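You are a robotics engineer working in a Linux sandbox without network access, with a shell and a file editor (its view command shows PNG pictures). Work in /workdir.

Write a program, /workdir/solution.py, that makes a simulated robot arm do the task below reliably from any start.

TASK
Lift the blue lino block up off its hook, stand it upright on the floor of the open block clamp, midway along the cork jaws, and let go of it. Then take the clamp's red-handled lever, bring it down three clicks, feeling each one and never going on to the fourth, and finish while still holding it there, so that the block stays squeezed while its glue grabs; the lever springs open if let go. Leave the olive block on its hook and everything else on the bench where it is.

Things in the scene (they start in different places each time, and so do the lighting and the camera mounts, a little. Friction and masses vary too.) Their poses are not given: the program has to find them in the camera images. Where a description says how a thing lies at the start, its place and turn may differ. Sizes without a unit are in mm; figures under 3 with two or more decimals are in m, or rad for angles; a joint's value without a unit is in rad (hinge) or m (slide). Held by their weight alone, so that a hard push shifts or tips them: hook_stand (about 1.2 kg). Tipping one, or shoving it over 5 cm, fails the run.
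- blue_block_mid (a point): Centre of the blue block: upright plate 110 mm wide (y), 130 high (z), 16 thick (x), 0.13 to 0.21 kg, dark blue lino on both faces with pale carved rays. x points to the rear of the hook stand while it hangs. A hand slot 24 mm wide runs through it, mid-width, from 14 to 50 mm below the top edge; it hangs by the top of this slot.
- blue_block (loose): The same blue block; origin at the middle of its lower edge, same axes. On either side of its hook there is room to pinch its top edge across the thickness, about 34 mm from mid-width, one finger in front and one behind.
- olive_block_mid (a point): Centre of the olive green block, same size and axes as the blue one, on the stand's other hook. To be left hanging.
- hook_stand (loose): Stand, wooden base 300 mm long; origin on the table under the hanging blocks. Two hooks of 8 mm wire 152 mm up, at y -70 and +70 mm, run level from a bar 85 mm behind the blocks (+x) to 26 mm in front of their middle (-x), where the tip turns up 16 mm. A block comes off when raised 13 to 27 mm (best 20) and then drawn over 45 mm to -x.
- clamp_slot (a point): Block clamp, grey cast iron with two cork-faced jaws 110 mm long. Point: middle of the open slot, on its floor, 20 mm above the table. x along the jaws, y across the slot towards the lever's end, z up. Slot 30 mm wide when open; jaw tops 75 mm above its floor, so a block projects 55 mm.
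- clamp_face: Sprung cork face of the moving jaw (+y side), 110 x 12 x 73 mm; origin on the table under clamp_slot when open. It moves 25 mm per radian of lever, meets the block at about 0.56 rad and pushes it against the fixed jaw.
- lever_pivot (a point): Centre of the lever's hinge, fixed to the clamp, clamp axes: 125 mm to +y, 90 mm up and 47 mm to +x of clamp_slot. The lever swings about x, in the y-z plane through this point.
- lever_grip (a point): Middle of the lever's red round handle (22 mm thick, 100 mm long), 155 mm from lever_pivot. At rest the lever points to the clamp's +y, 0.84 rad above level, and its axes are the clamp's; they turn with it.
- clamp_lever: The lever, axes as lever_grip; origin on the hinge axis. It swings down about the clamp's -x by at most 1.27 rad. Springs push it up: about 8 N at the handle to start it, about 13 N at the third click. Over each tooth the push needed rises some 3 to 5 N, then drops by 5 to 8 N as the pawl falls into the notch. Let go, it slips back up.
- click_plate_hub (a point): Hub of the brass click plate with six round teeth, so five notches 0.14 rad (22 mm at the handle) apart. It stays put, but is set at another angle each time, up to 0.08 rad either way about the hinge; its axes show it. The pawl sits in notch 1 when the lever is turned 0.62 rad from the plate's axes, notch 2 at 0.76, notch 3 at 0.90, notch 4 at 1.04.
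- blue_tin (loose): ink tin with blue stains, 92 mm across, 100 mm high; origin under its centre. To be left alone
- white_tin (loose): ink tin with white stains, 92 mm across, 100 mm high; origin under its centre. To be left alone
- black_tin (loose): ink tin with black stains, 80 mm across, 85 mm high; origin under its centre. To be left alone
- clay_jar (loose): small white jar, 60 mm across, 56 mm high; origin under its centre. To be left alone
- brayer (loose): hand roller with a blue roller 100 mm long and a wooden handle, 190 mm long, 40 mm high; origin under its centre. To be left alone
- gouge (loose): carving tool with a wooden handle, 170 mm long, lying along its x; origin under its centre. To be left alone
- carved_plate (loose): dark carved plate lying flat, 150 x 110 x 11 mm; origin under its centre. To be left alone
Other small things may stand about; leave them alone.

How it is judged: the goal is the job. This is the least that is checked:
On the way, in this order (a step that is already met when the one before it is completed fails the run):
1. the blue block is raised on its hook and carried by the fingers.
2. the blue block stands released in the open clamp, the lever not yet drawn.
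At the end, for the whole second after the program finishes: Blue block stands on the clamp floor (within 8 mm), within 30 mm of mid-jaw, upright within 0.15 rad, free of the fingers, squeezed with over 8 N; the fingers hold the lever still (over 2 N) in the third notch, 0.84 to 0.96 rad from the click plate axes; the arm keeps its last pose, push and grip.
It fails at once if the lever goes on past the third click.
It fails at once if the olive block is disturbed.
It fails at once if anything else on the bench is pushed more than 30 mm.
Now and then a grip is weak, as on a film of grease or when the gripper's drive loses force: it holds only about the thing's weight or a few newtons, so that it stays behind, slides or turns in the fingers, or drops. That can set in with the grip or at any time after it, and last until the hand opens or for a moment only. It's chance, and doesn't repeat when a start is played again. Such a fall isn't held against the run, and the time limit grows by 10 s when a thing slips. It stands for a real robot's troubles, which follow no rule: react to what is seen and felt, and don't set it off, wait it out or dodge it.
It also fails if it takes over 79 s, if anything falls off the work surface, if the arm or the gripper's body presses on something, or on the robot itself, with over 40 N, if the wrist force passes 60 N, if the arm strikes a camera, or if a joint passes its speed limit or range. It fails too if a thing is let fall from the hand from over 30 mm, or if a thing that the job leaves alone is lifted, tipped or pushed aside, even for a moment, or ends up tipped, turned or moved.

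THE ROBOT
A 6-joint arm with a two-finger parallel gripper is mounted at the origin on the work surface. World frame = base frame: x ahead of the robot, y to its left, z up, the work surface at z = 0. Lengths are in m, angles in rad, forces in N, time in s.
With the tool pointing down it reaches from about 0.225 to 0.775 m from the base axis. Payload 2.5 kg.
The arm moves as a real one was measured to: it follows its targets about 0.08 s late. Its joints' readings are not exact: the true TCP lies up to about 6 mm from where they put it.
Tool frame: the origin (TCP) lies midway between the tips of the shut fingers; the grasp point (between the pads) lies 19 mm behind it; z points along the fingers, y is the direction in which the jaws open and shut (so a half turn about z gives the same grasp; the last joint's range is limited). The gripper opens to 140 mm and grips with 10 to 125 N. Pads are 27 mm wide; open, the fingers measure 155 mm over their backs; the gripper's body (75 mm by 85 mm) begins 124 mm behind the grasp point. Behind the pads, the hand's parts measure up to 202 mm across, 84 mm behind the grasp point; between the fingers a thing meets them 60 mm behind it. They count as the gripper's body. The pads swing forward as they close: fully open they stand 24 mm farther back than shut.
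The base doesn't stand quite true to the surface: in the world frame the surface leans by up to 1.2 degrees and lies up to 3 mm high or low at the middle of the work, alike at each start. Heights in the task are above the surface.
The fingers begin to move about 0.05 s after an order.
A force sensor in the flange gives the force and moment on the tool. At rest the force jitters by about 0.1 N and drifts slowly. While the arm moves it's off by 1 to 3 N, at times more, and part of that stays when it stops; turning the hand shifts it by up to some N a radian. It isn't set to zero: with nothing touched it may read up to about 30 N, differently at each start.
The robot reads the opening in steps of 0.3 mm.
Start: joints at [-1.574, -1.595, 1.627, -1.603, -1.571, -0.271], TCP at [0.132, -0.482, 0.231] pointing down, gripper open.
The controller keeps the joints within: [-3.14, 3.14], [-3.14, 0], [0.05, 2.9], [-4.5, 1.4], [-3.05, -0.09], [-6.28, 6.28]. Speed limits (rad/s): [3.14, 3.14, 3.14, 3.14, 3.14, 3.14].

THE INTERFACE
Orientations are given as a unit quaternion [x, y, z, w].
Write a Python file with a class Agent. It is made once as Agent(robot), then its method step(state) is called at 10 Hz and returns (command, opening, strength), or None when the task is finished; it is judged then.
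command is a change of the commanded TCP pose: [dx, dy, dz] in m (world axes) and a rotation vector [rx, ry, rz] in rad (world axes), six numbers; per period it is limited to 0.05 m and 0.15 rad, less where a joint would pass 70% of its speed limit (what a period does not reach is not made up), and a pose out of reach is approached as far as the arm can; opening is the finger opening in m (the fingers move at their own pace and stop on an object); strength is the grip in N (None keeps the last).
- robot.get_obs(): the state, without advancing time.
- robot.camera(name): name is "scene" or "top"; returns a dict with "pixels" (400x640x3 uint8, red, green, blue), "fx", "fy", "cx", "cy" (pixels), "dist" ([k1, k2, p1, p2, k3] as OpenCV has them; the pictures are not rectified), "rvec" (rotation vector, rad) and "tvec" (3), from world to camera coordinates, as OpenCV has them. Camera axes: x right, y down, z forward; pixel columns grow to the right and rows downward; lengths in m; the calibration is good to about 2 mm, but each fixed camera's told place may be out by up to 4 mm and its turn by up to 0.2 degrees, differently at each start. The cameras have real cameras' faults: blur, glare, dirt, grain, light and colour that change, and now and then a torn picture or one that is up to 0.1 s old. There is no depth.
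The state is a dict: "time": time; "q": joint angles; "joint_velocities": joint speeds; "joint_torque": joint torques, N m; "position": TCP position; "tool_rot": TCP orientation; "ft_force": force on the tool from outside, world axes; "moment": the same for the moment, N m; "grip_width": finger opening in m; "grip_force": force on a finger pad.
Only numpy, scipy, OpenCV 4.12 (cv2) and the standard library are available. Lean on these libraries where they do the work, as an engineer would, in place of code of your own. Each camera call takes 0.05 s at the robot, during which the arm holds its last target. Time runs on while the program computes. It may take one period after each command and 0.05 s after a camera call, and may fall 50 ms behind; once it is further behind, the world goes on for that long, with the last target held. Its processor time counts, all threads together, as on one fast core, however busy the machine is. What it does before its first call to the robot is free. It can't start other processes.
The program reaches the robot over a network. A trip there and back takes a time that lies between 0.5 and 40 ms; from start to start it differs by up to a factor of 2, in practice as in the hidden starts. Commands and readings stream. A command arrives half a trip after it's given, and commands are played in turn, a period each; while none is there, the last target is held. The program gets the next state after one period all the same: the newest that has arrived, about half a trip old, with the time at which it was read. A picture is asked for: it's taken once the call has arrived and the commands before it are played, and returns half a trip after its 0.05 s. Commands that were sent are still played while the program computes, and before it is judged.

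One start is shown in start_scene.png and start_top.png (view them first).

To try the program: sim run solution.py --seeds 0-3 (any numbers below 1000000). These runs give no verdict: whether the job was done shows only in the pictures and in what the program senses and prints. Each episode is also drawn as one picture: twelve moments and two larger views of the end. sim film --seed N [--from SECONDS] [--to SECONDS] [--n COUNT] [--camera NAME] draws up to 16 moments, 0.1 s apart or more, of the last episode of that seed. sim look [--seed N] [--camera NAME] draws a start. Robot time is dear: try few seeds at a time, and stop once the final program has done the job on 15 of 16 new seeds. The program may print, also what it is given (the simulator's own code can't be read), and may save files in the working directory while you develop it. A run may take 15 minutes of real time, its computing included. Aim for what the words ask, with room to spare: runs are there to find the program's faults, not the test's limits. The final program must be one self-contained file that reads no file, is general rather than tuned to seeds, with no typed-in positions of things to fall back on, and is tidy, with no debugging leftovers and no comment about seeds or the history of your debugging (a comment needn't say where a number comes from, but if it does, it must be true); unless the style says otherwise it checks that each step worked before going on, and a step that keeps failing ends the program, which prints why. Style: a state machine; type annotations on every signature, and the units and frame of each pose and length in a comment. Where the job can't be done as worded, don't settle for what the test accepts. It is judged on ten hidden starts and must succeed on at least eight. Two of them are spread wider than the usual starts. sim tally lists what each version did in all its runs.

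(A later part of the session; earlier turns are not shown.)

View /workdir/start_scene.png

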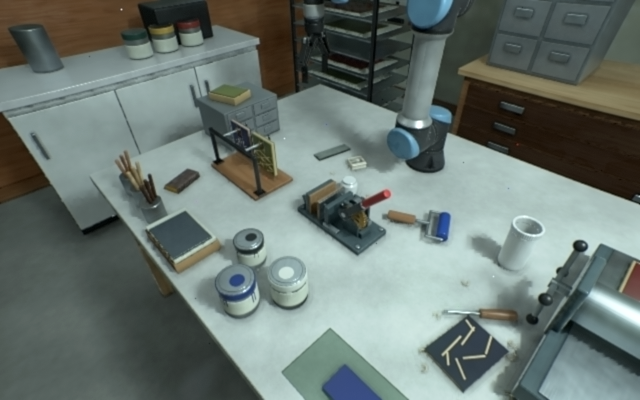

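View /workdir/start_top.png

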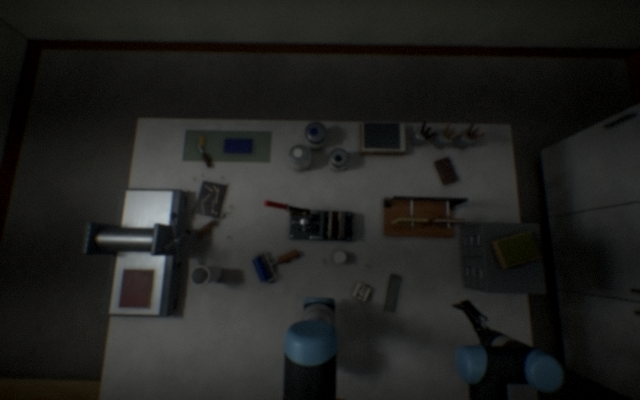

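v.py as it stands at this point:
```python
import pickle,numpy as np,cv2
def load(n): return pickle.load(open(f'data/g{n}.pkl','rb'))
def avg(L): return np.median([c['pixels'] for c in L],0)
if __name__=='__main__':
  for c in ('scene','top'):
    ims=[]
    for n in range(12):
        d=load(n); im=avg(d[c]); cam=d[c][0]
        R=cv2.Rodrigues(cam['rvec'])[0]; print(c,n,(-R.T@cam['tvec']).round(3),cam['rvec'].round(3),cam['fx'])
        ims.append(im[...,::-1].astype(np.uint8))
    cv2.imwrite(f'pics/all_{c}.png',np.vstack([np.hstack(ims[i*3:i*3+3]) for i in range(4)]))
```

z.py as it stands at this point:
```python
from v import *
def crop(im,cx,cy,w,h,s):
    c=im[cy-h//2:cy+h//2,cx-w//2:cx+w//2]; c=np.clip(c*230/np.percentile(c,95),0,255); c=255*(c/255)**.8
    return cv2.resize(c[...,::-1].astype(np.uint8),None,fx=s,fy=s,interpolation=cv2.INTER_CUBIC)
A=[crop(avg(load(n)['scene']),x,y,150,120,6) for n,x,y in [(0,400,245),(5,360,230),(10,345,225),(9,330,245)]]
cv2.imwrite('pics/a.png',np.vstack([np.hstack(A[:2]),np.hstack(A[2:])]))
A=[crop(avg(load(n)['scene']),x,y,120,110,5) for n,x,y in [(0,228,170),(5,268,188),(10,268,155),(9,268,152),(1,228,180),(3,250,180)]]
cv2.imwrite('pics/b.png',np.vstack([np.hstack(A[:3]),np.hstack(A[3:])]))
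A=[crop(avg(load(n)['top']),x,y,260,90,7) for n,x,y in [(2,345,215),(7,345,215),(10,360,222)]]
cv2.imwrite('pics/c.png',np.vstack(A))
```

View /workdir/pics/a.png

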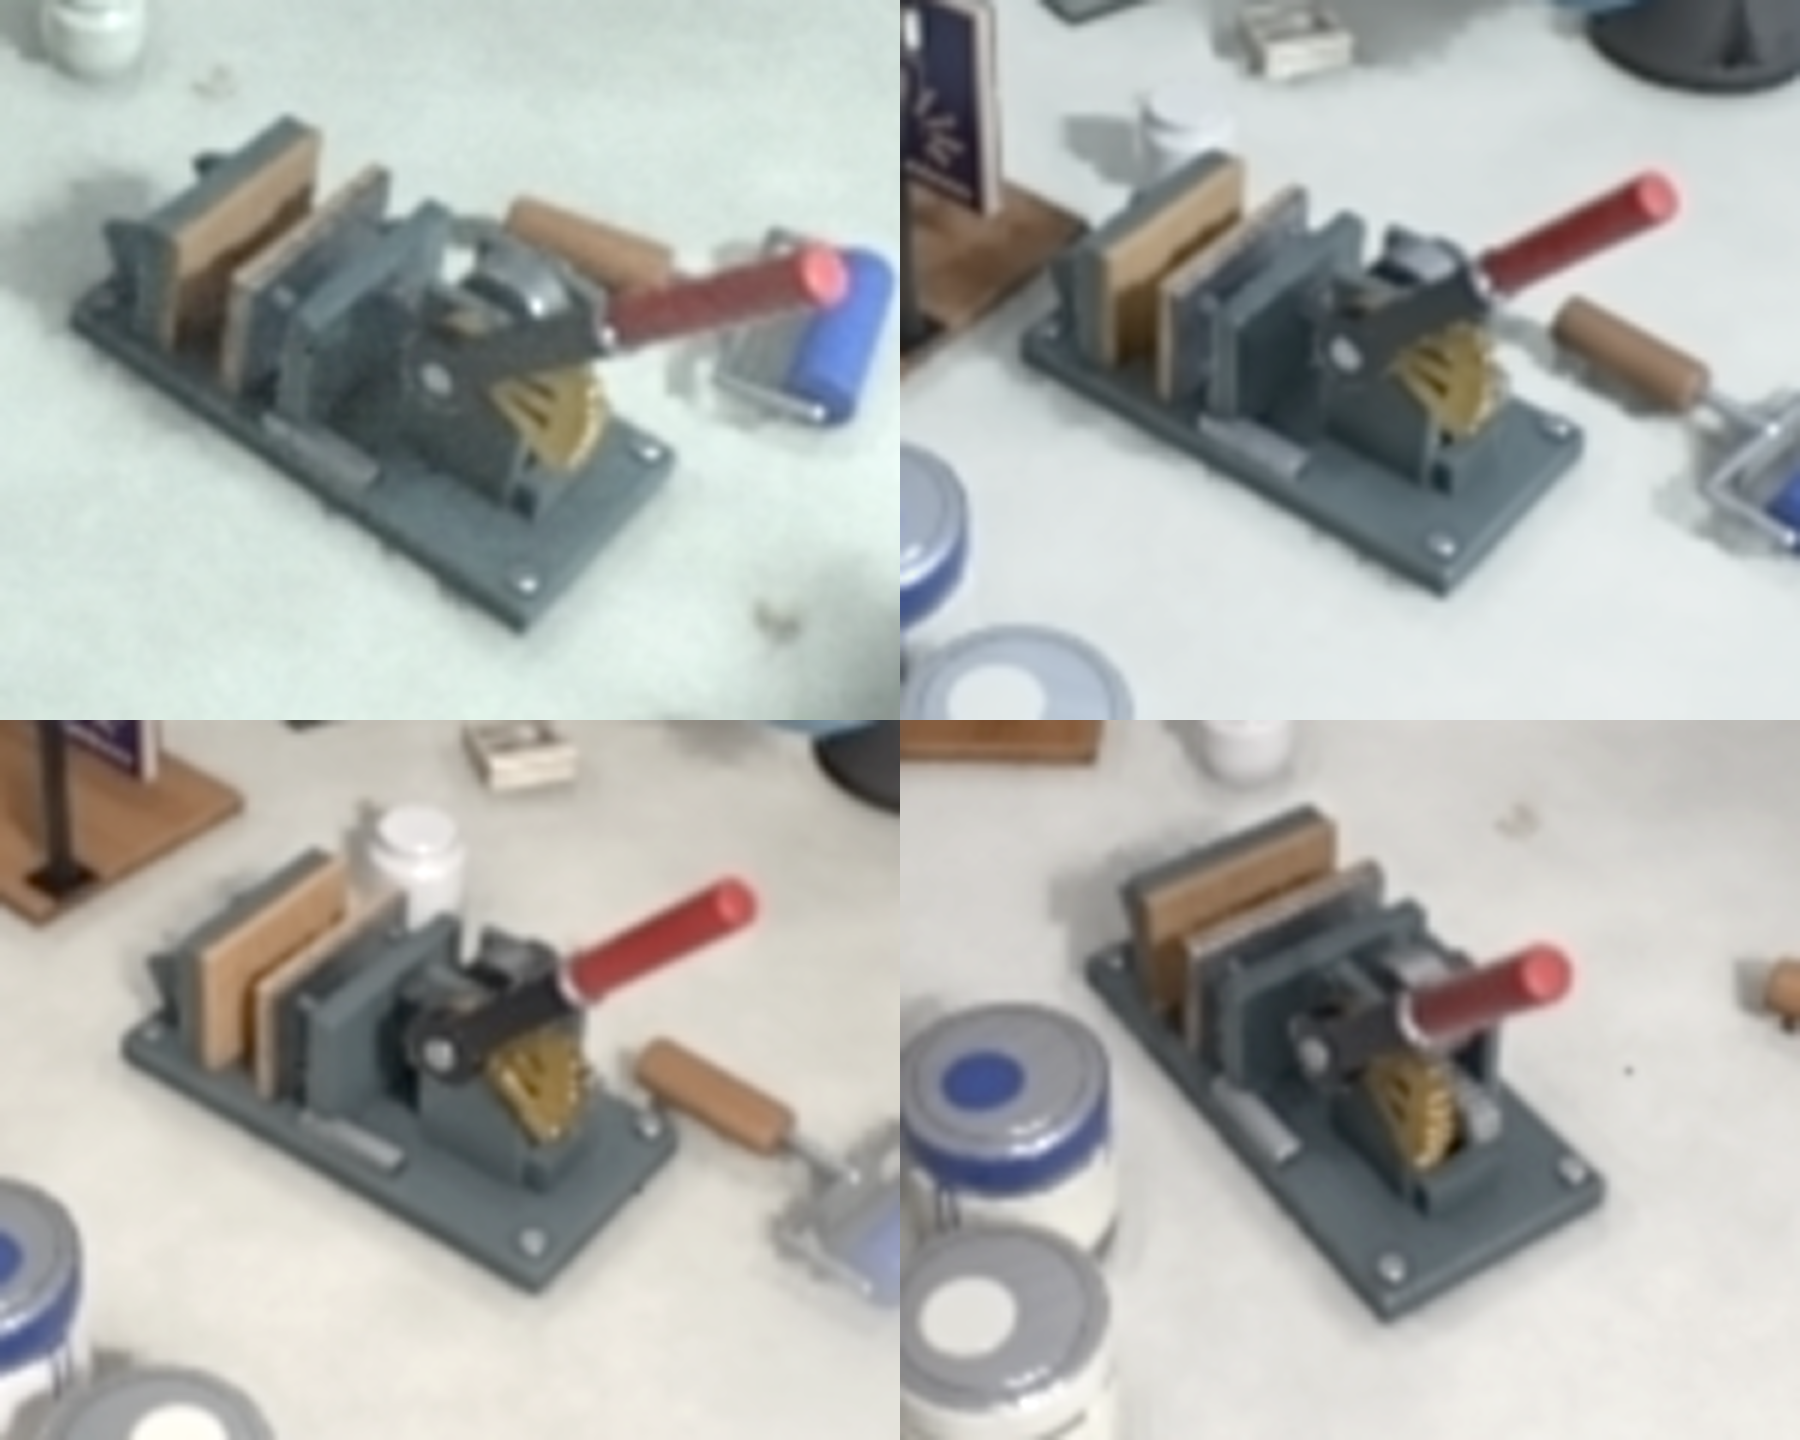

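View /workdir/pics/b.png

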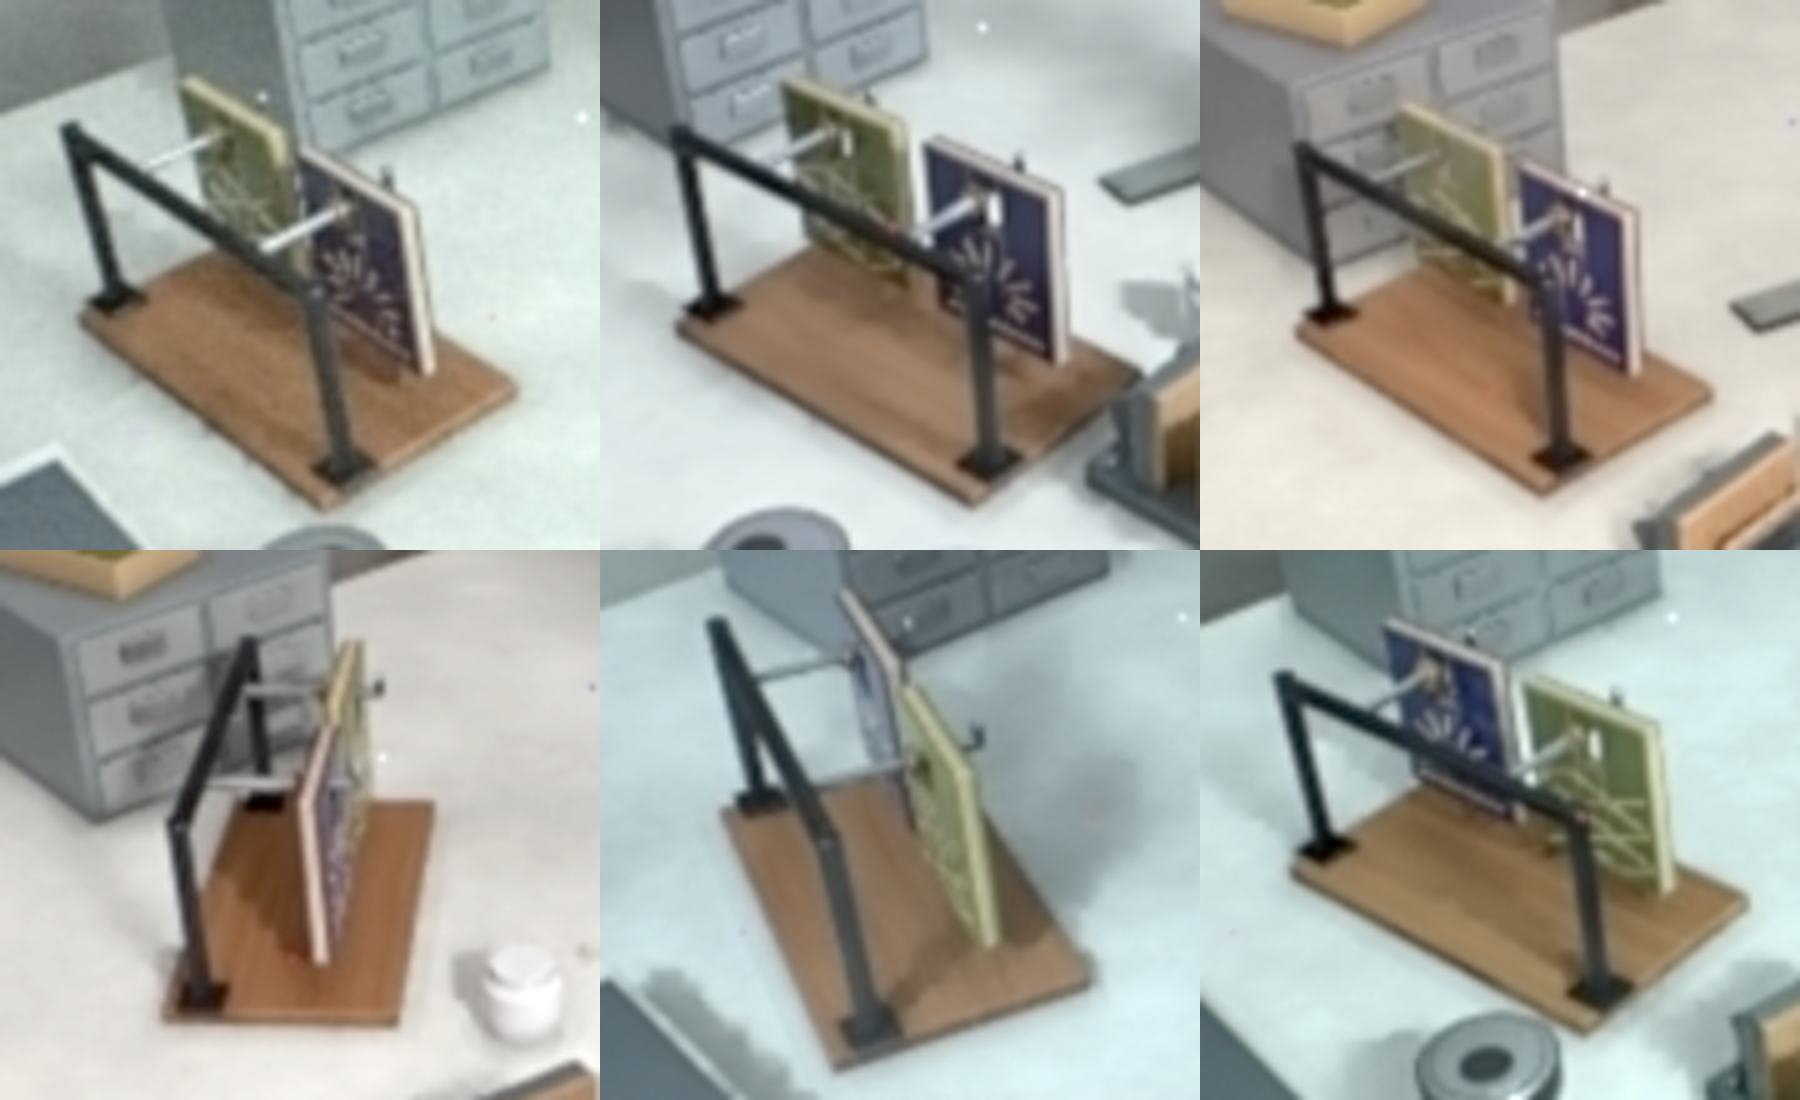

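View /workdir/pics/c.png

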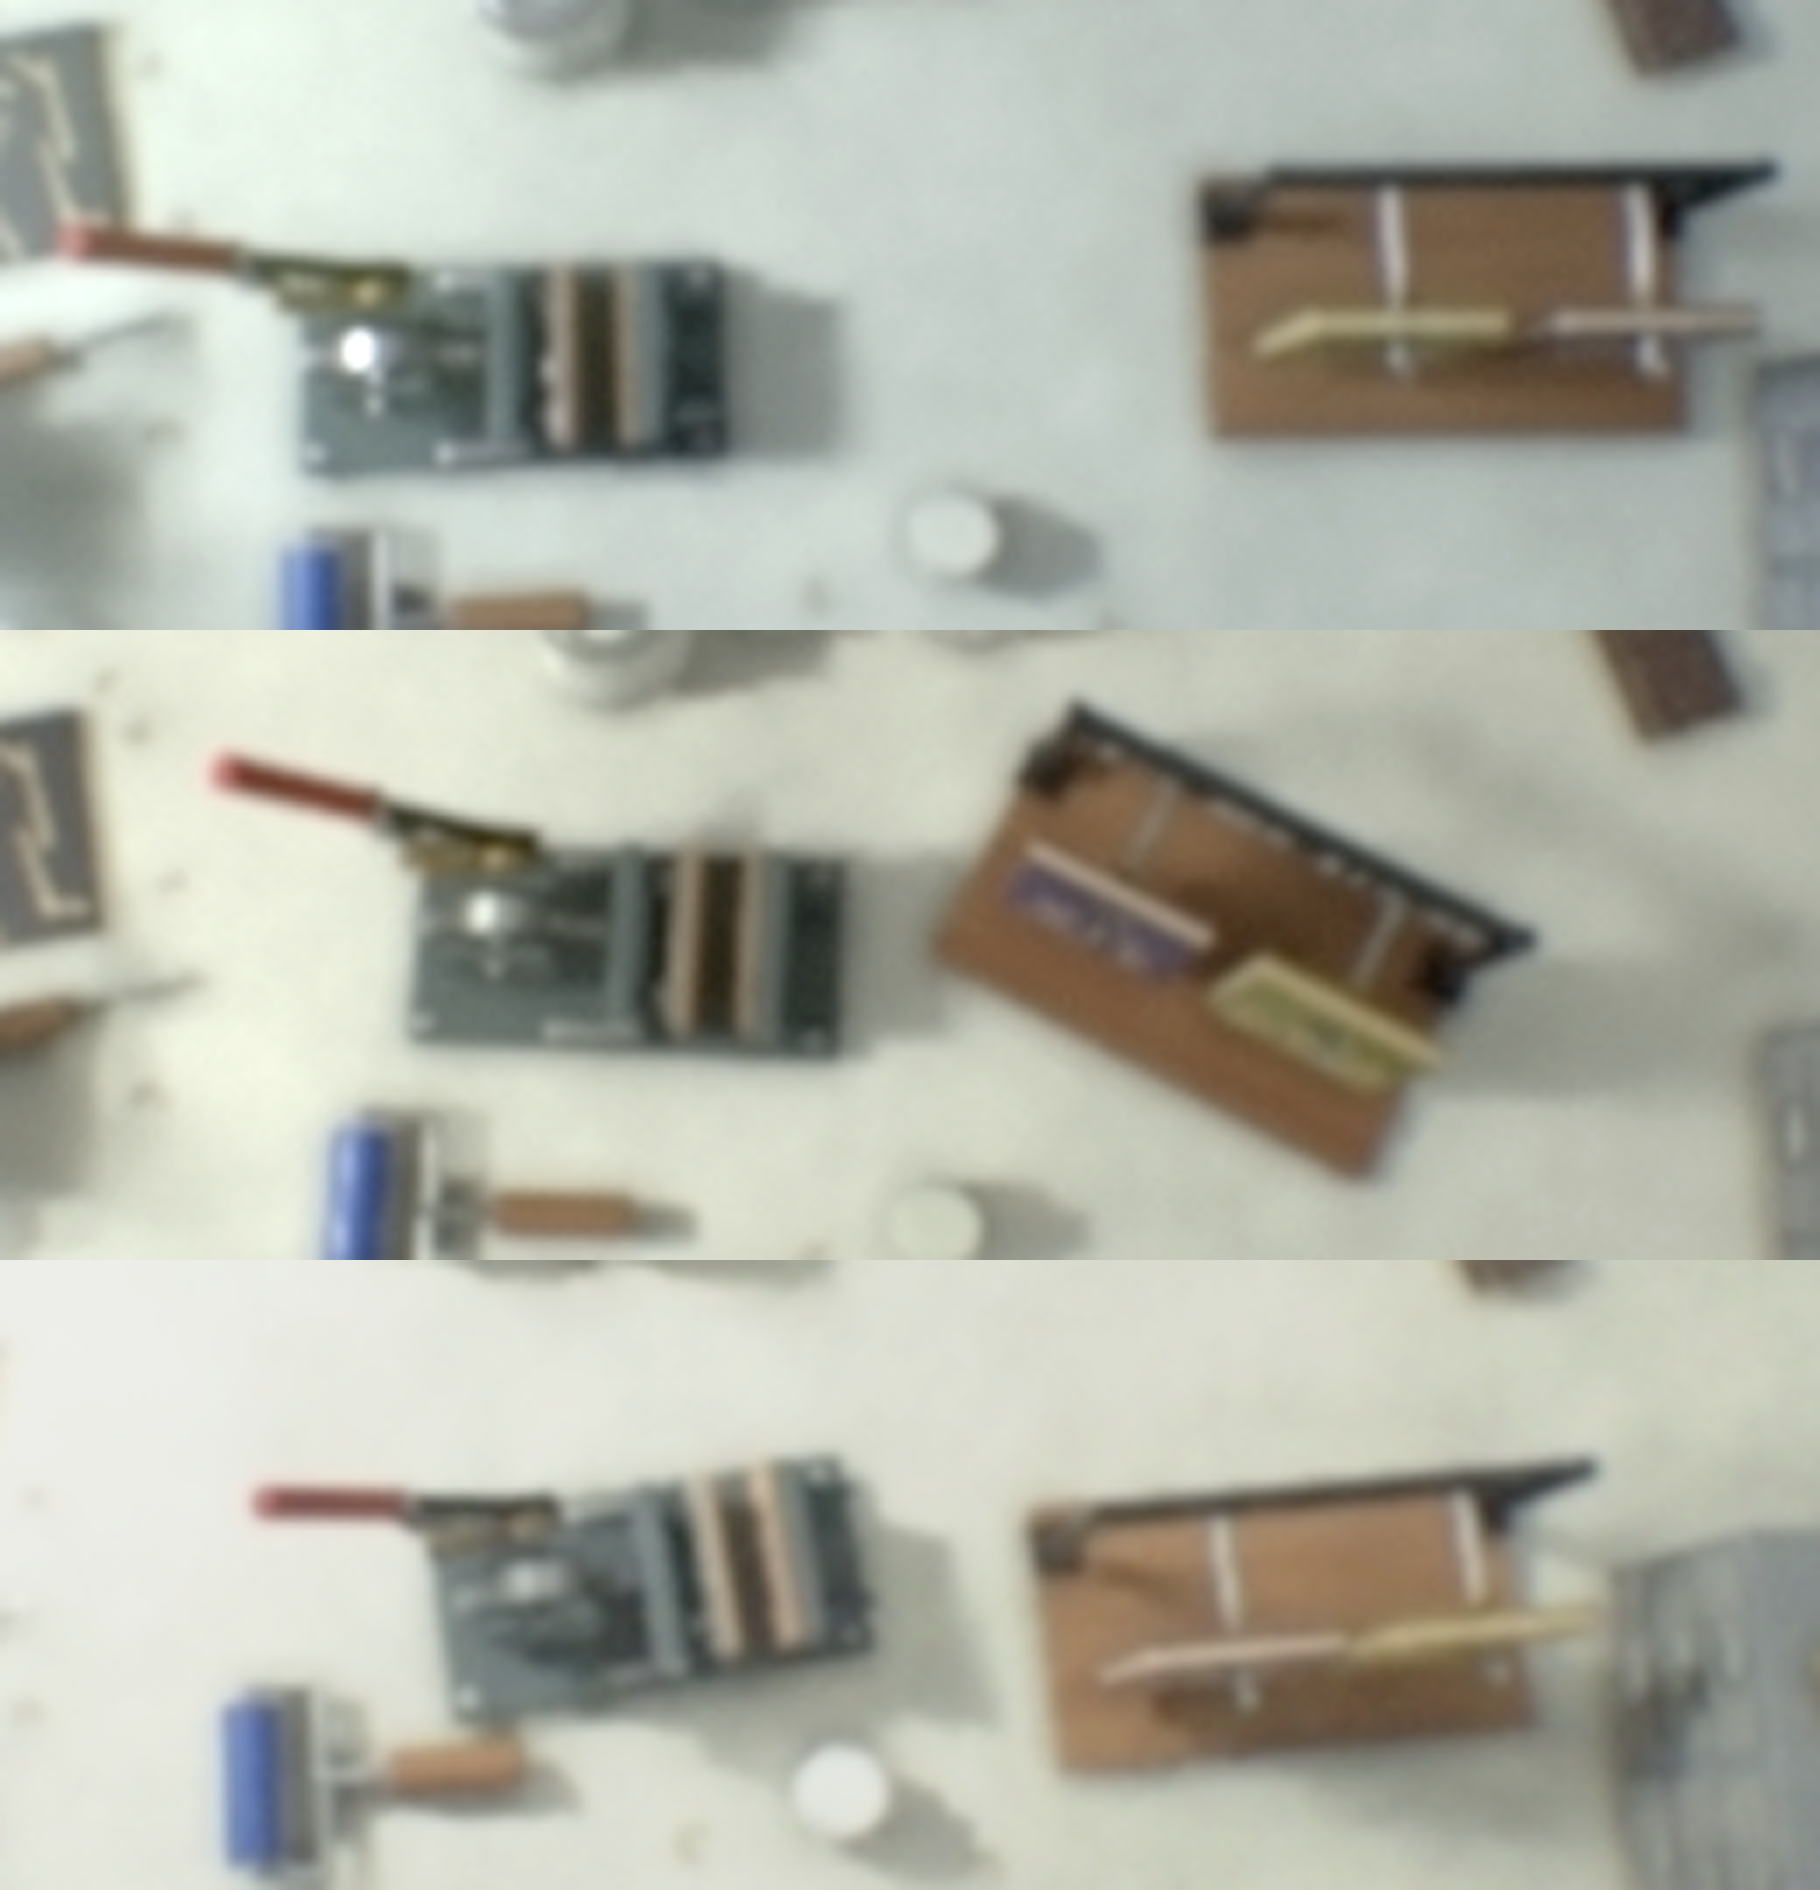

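```bash
cd /workdir; cat > vis.py <<'E'
from __future__ import annotations
import numpy as np, cv2
from scipy.spatial.transform import Rotation
from scipy.spatial import ConvexHull
Array=np.ndarray
def rot(axis,a): return Rotation.from_rotvec(np.asarray(axis,float)*a).as_matrix()
X,Y,Z=np.eye(3)
class View:
    def __init__(s, shots):
        c=shots[0]
        s.img=np.median([k['pixels'] for k in shots],0).astype(np.float32)
        s.K=np.array([[c['fx'],0,c['cx']],[0,c['fy'],c['cy']],[0,0,1.]])
        s.dist=np.asarray(c['dist'],float); s.R=cv2.Rodrigues(np.asarray(c['rvec'],float))[0]; s.t=np.asarray(c['tvec'],float)
        s.eye=-s.R.T@s.t
    def project(s,P):
        c=P@s.R.T+s.t; n=c[...,:2]/c[...,2:]; r2=(n*n).sum(-1,keepdims=True)
        k1,k2,_,_,k3=s.dist
        return n*(1+r2*(k1+r2*(k2+r2*k3)))*s.K[[0,1],[0,1]]+s.K[:2,2]
    def cues(s):
        im=cv2.GaussianBlur(s.img,(0,0),.7)
        g=np.stack(np.meshgrid(np.linspace(.2,.7,25),np.linspace(-.4,.4,40),[0.]),-1).reshape(-1,3)
        u=s.project(g).round().astype(int); px=im[u[:,1].clip(0,399),u[:,0].clip(0,639)]
        px=px[px.sum(1)>=np.median(px.sum(1))]
        im=im/np.median(px,0)
        lum=im.mean(2); white=cv2.blur(cv2.morphologyEx(lum,cv2.MORPH_CLOSE,np.ones((45,45))),(21,21))
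        r,g,b=np.moveaxis(im/(lum[...,None]+.05),2,0)
        ramp=lambda v,a,b: np.clip((v-a)/(b-a),0,1).astype(np.float32)
        red=ramp(r-2*g+b,.15,.5)*ramp(r-b,.1,.4)
        warm=ramp(r-b,.1,.35)*ramp(r-g,.03,.15)
        return dict(red=red,wood=warm*(1-red),dark=ramp(lum/white,.7,.45)*(1-warm),bench=ramp(lum/white,.5,.8)*(1-warm),yellow=(r+g)/2-b)

BOXF=[(0,1,3,2),(4,6,7,5),(0,4,5,1),(2,3,7,6),(0,2,6,4),(1,5,7,3)]
def box(x,y,z):
    return np.array([[a,b,c] for a in x for b in y for c in z],float)/1000,BOXF
def rod(p,q,r):
    p,q=np.array(p,float),np.array(q,float); a=(q-p)/np.linalg.norm(q-p)
    u=np.cross(a,X if abs(a[0])<.9 else Y);u/=np.linalg.norm(u);v=np.cross(a,u)
    t=np.arange(8)*np.pi/4; ring=r*1.04*(np.outer(np.cos(t),u)+np.outer(np.sin(t),v))
    return np.vstack([p+ring,q+ring])/1000,None
def moved(part,R,t): return part[0]@R.T+np.asarray(t),part[1]
SS=4
def labels(view,parts,org,size,shift):
    lab=np.zeros((size[1]*SS,size[0]*SS),np.uint8)
    allv=np.vstack([p[0] for p in parts]); uv=np.rint((((view.project(allv)+shift-org)+.5)*SS-.5)*16).astype(np.int32)
    k=0
    for i,(v,f) in enumerate(parts):
        u=uv[k:k+len(v)];k+=len(v)
        if f is None: cv2.fillConvexPoly(lab,cv2.convexHull(u),6*i+1,8,4); continue
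        for j,q in enumerate(f):
            p=u[list(q)]; a=(p[2]-p[0]).tolist();b=(p[3]-p[1]).tolist()
            if a[0]*b[1]-a[1]*b[0]<0: cv2.fillConvexPoly(lab,p,6*i+j+1,8,4)
    return lab
class Patch:
    def __init__(s,view,parts,blur,margin=10):
        s.view=view; s.blur=blur
        uv=view.project(np.vstack([p[0] for p in parts]))
        s.org=np.clip(uv.min(0)-margin,0,[630,390]).astype(int); end=np.clip(uv.max(0)+margin,s.org+8,[640,400]).astype(int); s.size=tuple((end-s.org).tolist())
        s.raw=view.img[s.org[1]:end[1],s.org[0]:end[0]]; s.raw=s.raw/np.percentile(s.raw,90)
    def soften(s,e):
        s.extra=e; s.img=cv2.GaussianBlur(s.raw,(0,0),e) if e else s.raw
    def down(s,a): return cv2.GaussianBlur(cv2.resize(a,s.size,interpolation=cv2.INTER_AREA).astype(np.float32),(0,0),np.hypot(s.blur,s.extra))/255
    def paint(s,parts,shift):
        lab=labels(s.view,parts,s.org,s.size,shift)
        cover=s.down(cv2.compare(lab,0,cv2.CMP_GT))
        out=(cover<.04).astype(np.float32)
        s.back=(cv2.GaussianBlur(s.img*out[...,None],(0,0),2)+1e-3*s.img.mean((0,1)))/(cv2.GaussianBlur(out,(0,0),2)[...,None]+1e-3)
        s.use=cover>.01
        ids=np.flatnonzero(np.bincount(lab.ravel(),minlength=2)[1:])+1
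        A=np.stack([s.down(cv2.compare(lab,int(i),cv2.CMP_EQ))[s.use] for i in ids],1)
        b=(s.img-(1-cover[...,None])*s.back)[s.use]
        prior=(A.T@s.img[s.use])/(A.sum(0)[:,None]+1e-6)
        col=np.linalg.solve(A.T@A+.3*np.eye(len(ids)),A.T@b+.3*prior)
        s.lut=np.zeros((256,1,4),np.uint8); s.lut[1:]=[60,60,60,255]; s.lut[ids,0,:3]=np.clip(col*200,0,255)
    def render(s,parts,shift):
        lab=labels(s.view,parts,s.org,s.size,shift)
        f=s.down(cv2.LUT(cv2.merge([lab]*4),s.lut))
        return f[...,:3]*(255/200)+(1-f[...,3:])*s.back
    def error(s,parts,shift): return (s.render(parts,shift)-s.img)[s.use]
def fit(views,blurs,model,p0,step,sigma,softs=(1.5,1.5,1,1,.5,0,0,0),shift_sigma=1.0,mean=None):
    """model(p,eye)->parts."""
    n=len(p0); p=np.r_[p0,np.zeros(2*len(views))]; mean=np.r_[p0 if mean is None else mean,np.zeros(2*len(views))]
    step=np.r_[step,[.4]*2*len(views)]; sig=np.r_[sigma,[shift_sigma]*2*len(views)]
    P=[Patch(v,model(p[:n],v.eye),b) for v,b in zip(views,blurs)]
    for e in softs:
        H=np.diag(1/sig**2); g=(p-mean)/sig**2; cost=[]
        for k,pa in enumerate(P):
            sl=slice(n+2*k,n+2*k+2); f=lambda q: pa.error(model(q[:n],pa.view.eye),q[sl])
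            pa.soften(e); pa.paint(model(p[:n],pa.view.eye),p[sl])
            r=f(p); J=np.zeros((r.size,len(p)))
            for i in [*range(n),n+2*k,n+2*k+1]:
                d=np.zeros(len(p));d[i]=step[i]; J[:,i]=(f(p+d)-f(p-d)).ravel()/(2*step[i])
            w=np.repeat(1/(1+(r*r).mean(1)/.08**2),3)/.2**2
            H+=(J.T*w)@J; g+=(J.T*w)@r.ravel(); cost.append(float(np.sqrt((r*r).mean())/pa.img[pa.use].std()))
        p=p-1.3*np.linalg.solve(H,g)
    return p,cost,P
def pose(p): # x,y,z,yaw,(rx,ry)
    R=rot(Z,p[3])
    if len(p)>4: R=Rotation.from_rotvec([p[4],p[5],0]).as_matrix()@R
    return R,np.array(p[:3])
def place(layers,R,t,eye):
    return [moved(q,R,t) for q in layers]
CD=dict(bx=65,by0=-75,by1=195,fj0=-41,fc=-23,mc=21,mj0=50,mj1=66,mjz=95,mjx=55,h0=95,h1=160,hx=35,hz=115,r0=105,r1=205,rib=-65,ribx=38,ribz=55,pr=68,px=38,camr=38,camy=130,camz=110,armw=14)
def clamp_parts(d=CD,a=.84):
    L=rot(X,a); piv=np.array([47,125,110])/1000
    fan=np.array([[x,*(r*np.array([np.cos(t),np.sin(t)]))] for x in (d['px']-49,d['px']-45) for r,t in [(0,0)]+[(d['pr'],t) for t in np.linspace(-.55,.45,5)]])/1000
    return [box((-d['bx'],d['bx']),(d['by0'],d['by1']),(0,20)),
      box((-d['ribx']-4,-d['ribx']+4),(d['rib'],d['fj0']),(20,d['ribz'])),box((d['ribx']-4,d['ribx']+4),(d['rib'],d['fj0']),(20,d['ribz'])),
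      box((-55,55),(d['fj0'],d['fc']),(20,95)),box((-55,55),(d['fc'],-15),(20,95)),
      box((-55,55),(15,d['mc']),(22,95)),box((-55,55),(d['mc'],27),(22,95)),
      box((-d['mjx'],d['mjx']),(d['mj0'],d['mj1']),(20,d['mjz'])),
      box((-d['hx'],d['hx']),(d['h0'],d['h1']),(20,d['hz']-30)),
      rod((-20,d['camy'],d['camz']),(20,d['camy'],d['camz']),d['camr']),
      (fan+piv,None),
      moved(box((-5,5),(-14,d['r0']),(-d['armw'],d['armw'])),L,piv),
      moved(rod((0,d['r0'],0),(0,d['r1'],0),11),L,piv)]
SD=dict(x0=-60,x1=100,bz=12,by=150,py=135,pw=7,barx=85,barz=152,barw=7,pz=162,foot=16,top=170)
def stand_parts(d=SD,dx=(0,0)):
    P=[box((d['x0'],d['x1']),(-d['by'],d['by']),(0,d['bz']))]
    for s in (-1,1): P.append(box((d['barx']-d['foot'],d['barx']+d['foot']),(s*d['py']-d['foot'],s*d['py']+d['foot']),(d['bz'],d['bz']+4)))
    post=lambda s: box((d['barx']-d['pw'],d['barx']+d['pw']),(s*d['py']-d['pw'],s*d['py']+d['pw']),(d['bz']+4,d['pz']))
    P.append(post(-1))
    for s,x in zip((-1,1),dx):
        P+=[box((x-8,x+8),(70*s-55,70*s+55),(d['top']-130,d['top'])),rod((8+x,70*s,152),(d['barx'],70*s,152),4)]
    P+=[box((d['barx']-d['barw'],d['barx']+d['barw']),(-d['py'],d['py']),(d['barz']-d['barw'],d['barz']+d['barw'])),post(1)]
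    return P
GRID=.005
gx,gy=np.arange(0.05,.95,GRID),np.arange(-.8,.8,GRID)
def search(views,cues,marks):
    """marks: list of (cue, weight, z, Nx2 xy)"""
    maps=[]
    for name,w,z,pts in marks:
        G=np.stack(np.meshgrid(gx,gy,[z],indexing='ij'),-1)[:,:,0]
        m=sum(cv2.remap(c[name],v.project(G).astype(np.float32),None,cv2.INTER_LINEAR) for v,c in zip(views,cues))
        maps.append(np.pad(cv2.GaussianBlur(m,(0,0),.8)*w/len(pts)/len(views),60))
    best=(-1,)
    for yaw in np.radians(np.arange(-90,90,4)):
        S=np.zeros((len(gx),len(gy)),np.float32); R=rot(Z,yaw)[:2,:2]
        for m,(_,_,_,pts) in zip(maps,marks):
            for i,j in np.rint(np.array(pts)@R.T/1000/GRID).astype(int)+60: S+=m[i:i+len(gx),j:j+len(gy)]
        i,j=np.unravel_index(S.argmax(),S.shape)
        if S[i,j]>best[0]: best=(S[i,j],gx[i],gy[j],yaw)
    return best
def lattice(xs,ys): return [(a,b) for a in xs for b in ys]
CM=[('red',.1,.11+r*np.sin(.84)/1000,[(47,125+r*np.cos(.84))]) for r in (120,155,190)]+[('wood',.2,.093,lattice((-40,-20,0,20,40),(-19,18))),('dark',.3,.02,lattice((-50,0,50),(-60,50,90,140,180))),('bench',.2,0.,lattice((85,),(-40,20,80,180))+lattice((-40,0,40),(215,)))]
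SM=[('wood',.45,.012,lattice((-45,-25,30,55),(-135,-70,0,70,135))),('dark',.25,.155,lattice((85,),(-120,-80,-40,0,40,80,120))),('bench',.3,0.,lattice((-80,),(-40,40,120))+lattice((-40,20,80),(170,))+lattice((125,),(-60,60,130)))]
E
cat > t1.py <<'E'
from vis import *; from v import load; import time,pickle
out=[];ims=[]
for n in range(12):
    d=load(n); V=[View(d[c]) for c in ('scene','top')]; t=time.time(); C=[v.cues() for v in V]
    row=[];res=[]
    for marks,parts in ((CM,clamp_parts()),(SM,stand_parts())):
        t=time.time(); b=search(V,C,marks); t1=time.time()
        p,cost,P=fit(V,(.6,.9),lambda p,e:place(parts,*pose(p),e),[b[1],b[2],0,b[3]],[.0015]*3+[.012],[.05,.05,.01,.5])
        print(n,np.round(b,3),p.round(4),np.round(cost,2),round(t1-t,2),round(time.time()-t1,2)); res.append(p)
        for k,pa in enumerate(P):
            for im in (pa.img,pa.render(place(parts,*pose(p[:4]),0),p[4+2*k:6+2*k])):
                c=np.zeros((120,150,3),np.uint8); h=np.clip(im*230,0,255)[:120,:150,::-1]; c[:h.shape[0],:h.shape[1]]=h; row.append(c)
    ims.append(np.hstack(row)); out.append(res)
pickle.dump(out,open('data/poses.pkl','wb'))
cv2.imwrite('pics/a.png',cv2.resize(np.vstack(ims),None,fx=1.5,fy=1.5,interpolation=cv2.INTER_CUBIC))
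E
OMP_NUM_THREADS=1 python3 t1.py
```

View /workdir/pics/a.png

```text
0 [0.618 0.47  0.125 0.105] [ 0.4677  0.1194  0.0141  0.0531  2.165   4.7379 -1.5496  1.6578] [0.58 0.54] 0.06 0.48
0 [ 0.818  0.605 -0.385  0.105] [ 6.0260e-01 -3.8130e-01 -6.0000e-04  8.2700e-02 -1.2851e+00 -5.9900e-01
  1.8349e+00 -1.0596e+00] [0.43 0.34] 0.04 0.37
1 [ 0.727  0.565  0.095 -0.105] [ 0.5673  0.0851 -0.0155 -0.0972  1.899  -0.1501 -2.7856  0.1104] [0.47 0.38] 0.06 0.48
1 [ 0.787  0.605 -0.32  -0.314] [ 0.605  -0.3293 -0.0138 -0.282  -0.5173 -1.6965  0.3146  0.9306] [0.43 0.39] 0.04 0.38
2 [0.664 0.49  0.115 0.105] [0.4869 0.113  0.0063 0.0433 1.5665 2.2654 0.1644 3.8282] [0.54 0.49] 0.05 0.48
2 [ 0.869  0.495 -0.405  0.035] [ 0.4924 -0.4055 -0.0016  0.028  -0.9798  0.2488  1.4999 -0.3748] [0.38 0.32] 0.04 0.36
3 [ 0.696  0.58   0.005 -0.035] [ 0.571  -0.0021 -0.0096 -0.0628  1.3521  0.9943 -0.6692 -0.0735] [0.51 0.45] 0.06 0.44
3 [ 0.837  0.565 -0.33   0.175] [ 5.6560e-01 -3.3010e-01  8.0000e-04  1.7600e-01  7.5950e-01  1.0982e+00
  1.9859e+00  6.4820e-01] [0.46 0.35] 0.04 0.39
4 [0.68  0.485 0.085 0.105] [ 0.4841  0.0753 -0.0077  0.1192  1.8559  1.4317 -1.702  -0.3928] [0.55 0.46] 0.06 0.46
4 [ 0.834  0.505 -0.32  -0.384] [ 0.497  -0.3233 -0.0062 -0.38   -2.953  -0.3699  1.5841 -1.3144] [0.47 0.41] 0.04 0.37
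5 [ 0.728  0.475 -0.015  0.105] [ 0.4645 -0.0259 -0.0184  0.0686  2.488  -0.5651 -2.5223 -0.6271] [0.53 0.49] 0.06 0.41
5 [ 0.788  0.505 -0.265  0.105] [ 0.4964 -0.2725 -0.0065  0.0941 -1.2568  0.1331 -0.201  -1.7149] [0.46 0.33] 0.04 0.37
6 [ 0.695  0.6   -0.07   0.105] [ 0.6003 -0.0852 -0.0176  0.1097  3.513  -0.841  -2.6669  0.1199] [0.47 0.42] 0.05 0.4
6 [ 0.788  0.54  -0.345 -0.105] [ 0.5349 -0.3459 -0.0072 -0.0929 -2.6416 -1.1041  1.1736 -0.7641] [0.41 0.41] 0.04 0.35
7 [ 0.733  0.52   0.04  -0.035] [ 0.5208  0.0299 -0.0133 -0.0255  4.0055 -0.3468 -2.0403  0.081 ] [0.57 0.39] 0.05 0.46
7 [ 0.815  0.505 -0.245 -0.454] [ 4.9460e-01 -2.3500e-01  1.2000e-03 -4.7220e-01 -3.8861e+00  1.1435e+00
  2.5857e+00 -2.3613e+00] [0.44 0.45] 0.04 0.37
8 [ 0.751  0.565 -0.12   0.175] [ 0.5482 -0.1335 -0.0102  0.0957  1.5984  2.2022 -2.4357  0.7871] [0.56 0.42] 0.06 0.4
8 [ 0.816  0.485 -0.405 -0.035] [ 0.4827 -0.405   0.0047 -0.0262 -1.3462  1.5035  1.3238  0.3277] [0.48 0.41] 0.04 0.36
9 [ 0.602  0.55   0.    -0.175] [ 0.5437 -0.0092 -0.0076 -0.162   0.8181  1.2532 -0.8272  1.7439] [0.49 0.43] 0.05 0.41
9 [ 0.801  0.41  -0.37  -0.733] [ 0.4057 -0.3699  0.0031 -0.7652 -1.0247  1.3417  0.121  -0.3415] [0.43 0.39] 0.04 0.38
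10 [ 0.708  0.5   -0.055  0.105] [ 0.4994 -0.0693 -0.0138  0.1248  3.4871  0.268  -2.5362 -0.9978] [0.49 0.42] 0.06 0.4
10 [ 0.827  0.44  -0.39   0.035] [ 0.4425 -0.3819  0.0091  0.0695 -0.152   1.5708  2.6052  1.2126] [0.44 0.41] 0.04 0.34
11 [0.709 0.6   0.03  0.175] [ 5.8820e-01  2.5900e-02 -5.0000e-04  8.9100e-02  1.1135e+00  1.9480e+00
  1.4000e-03  2.4939e+00] [0.52 0.47] 0.06 0.46
11 [ 0.864  0.47  -0.385 -0.105] [ 4.651e-01 -3.819e-01  6.000e-04 -9.730e-02 -1.717e+00  5.223e-01
  2.031e+00 -3.170e-02] [0.42 0.28] 0.04 0.35
```

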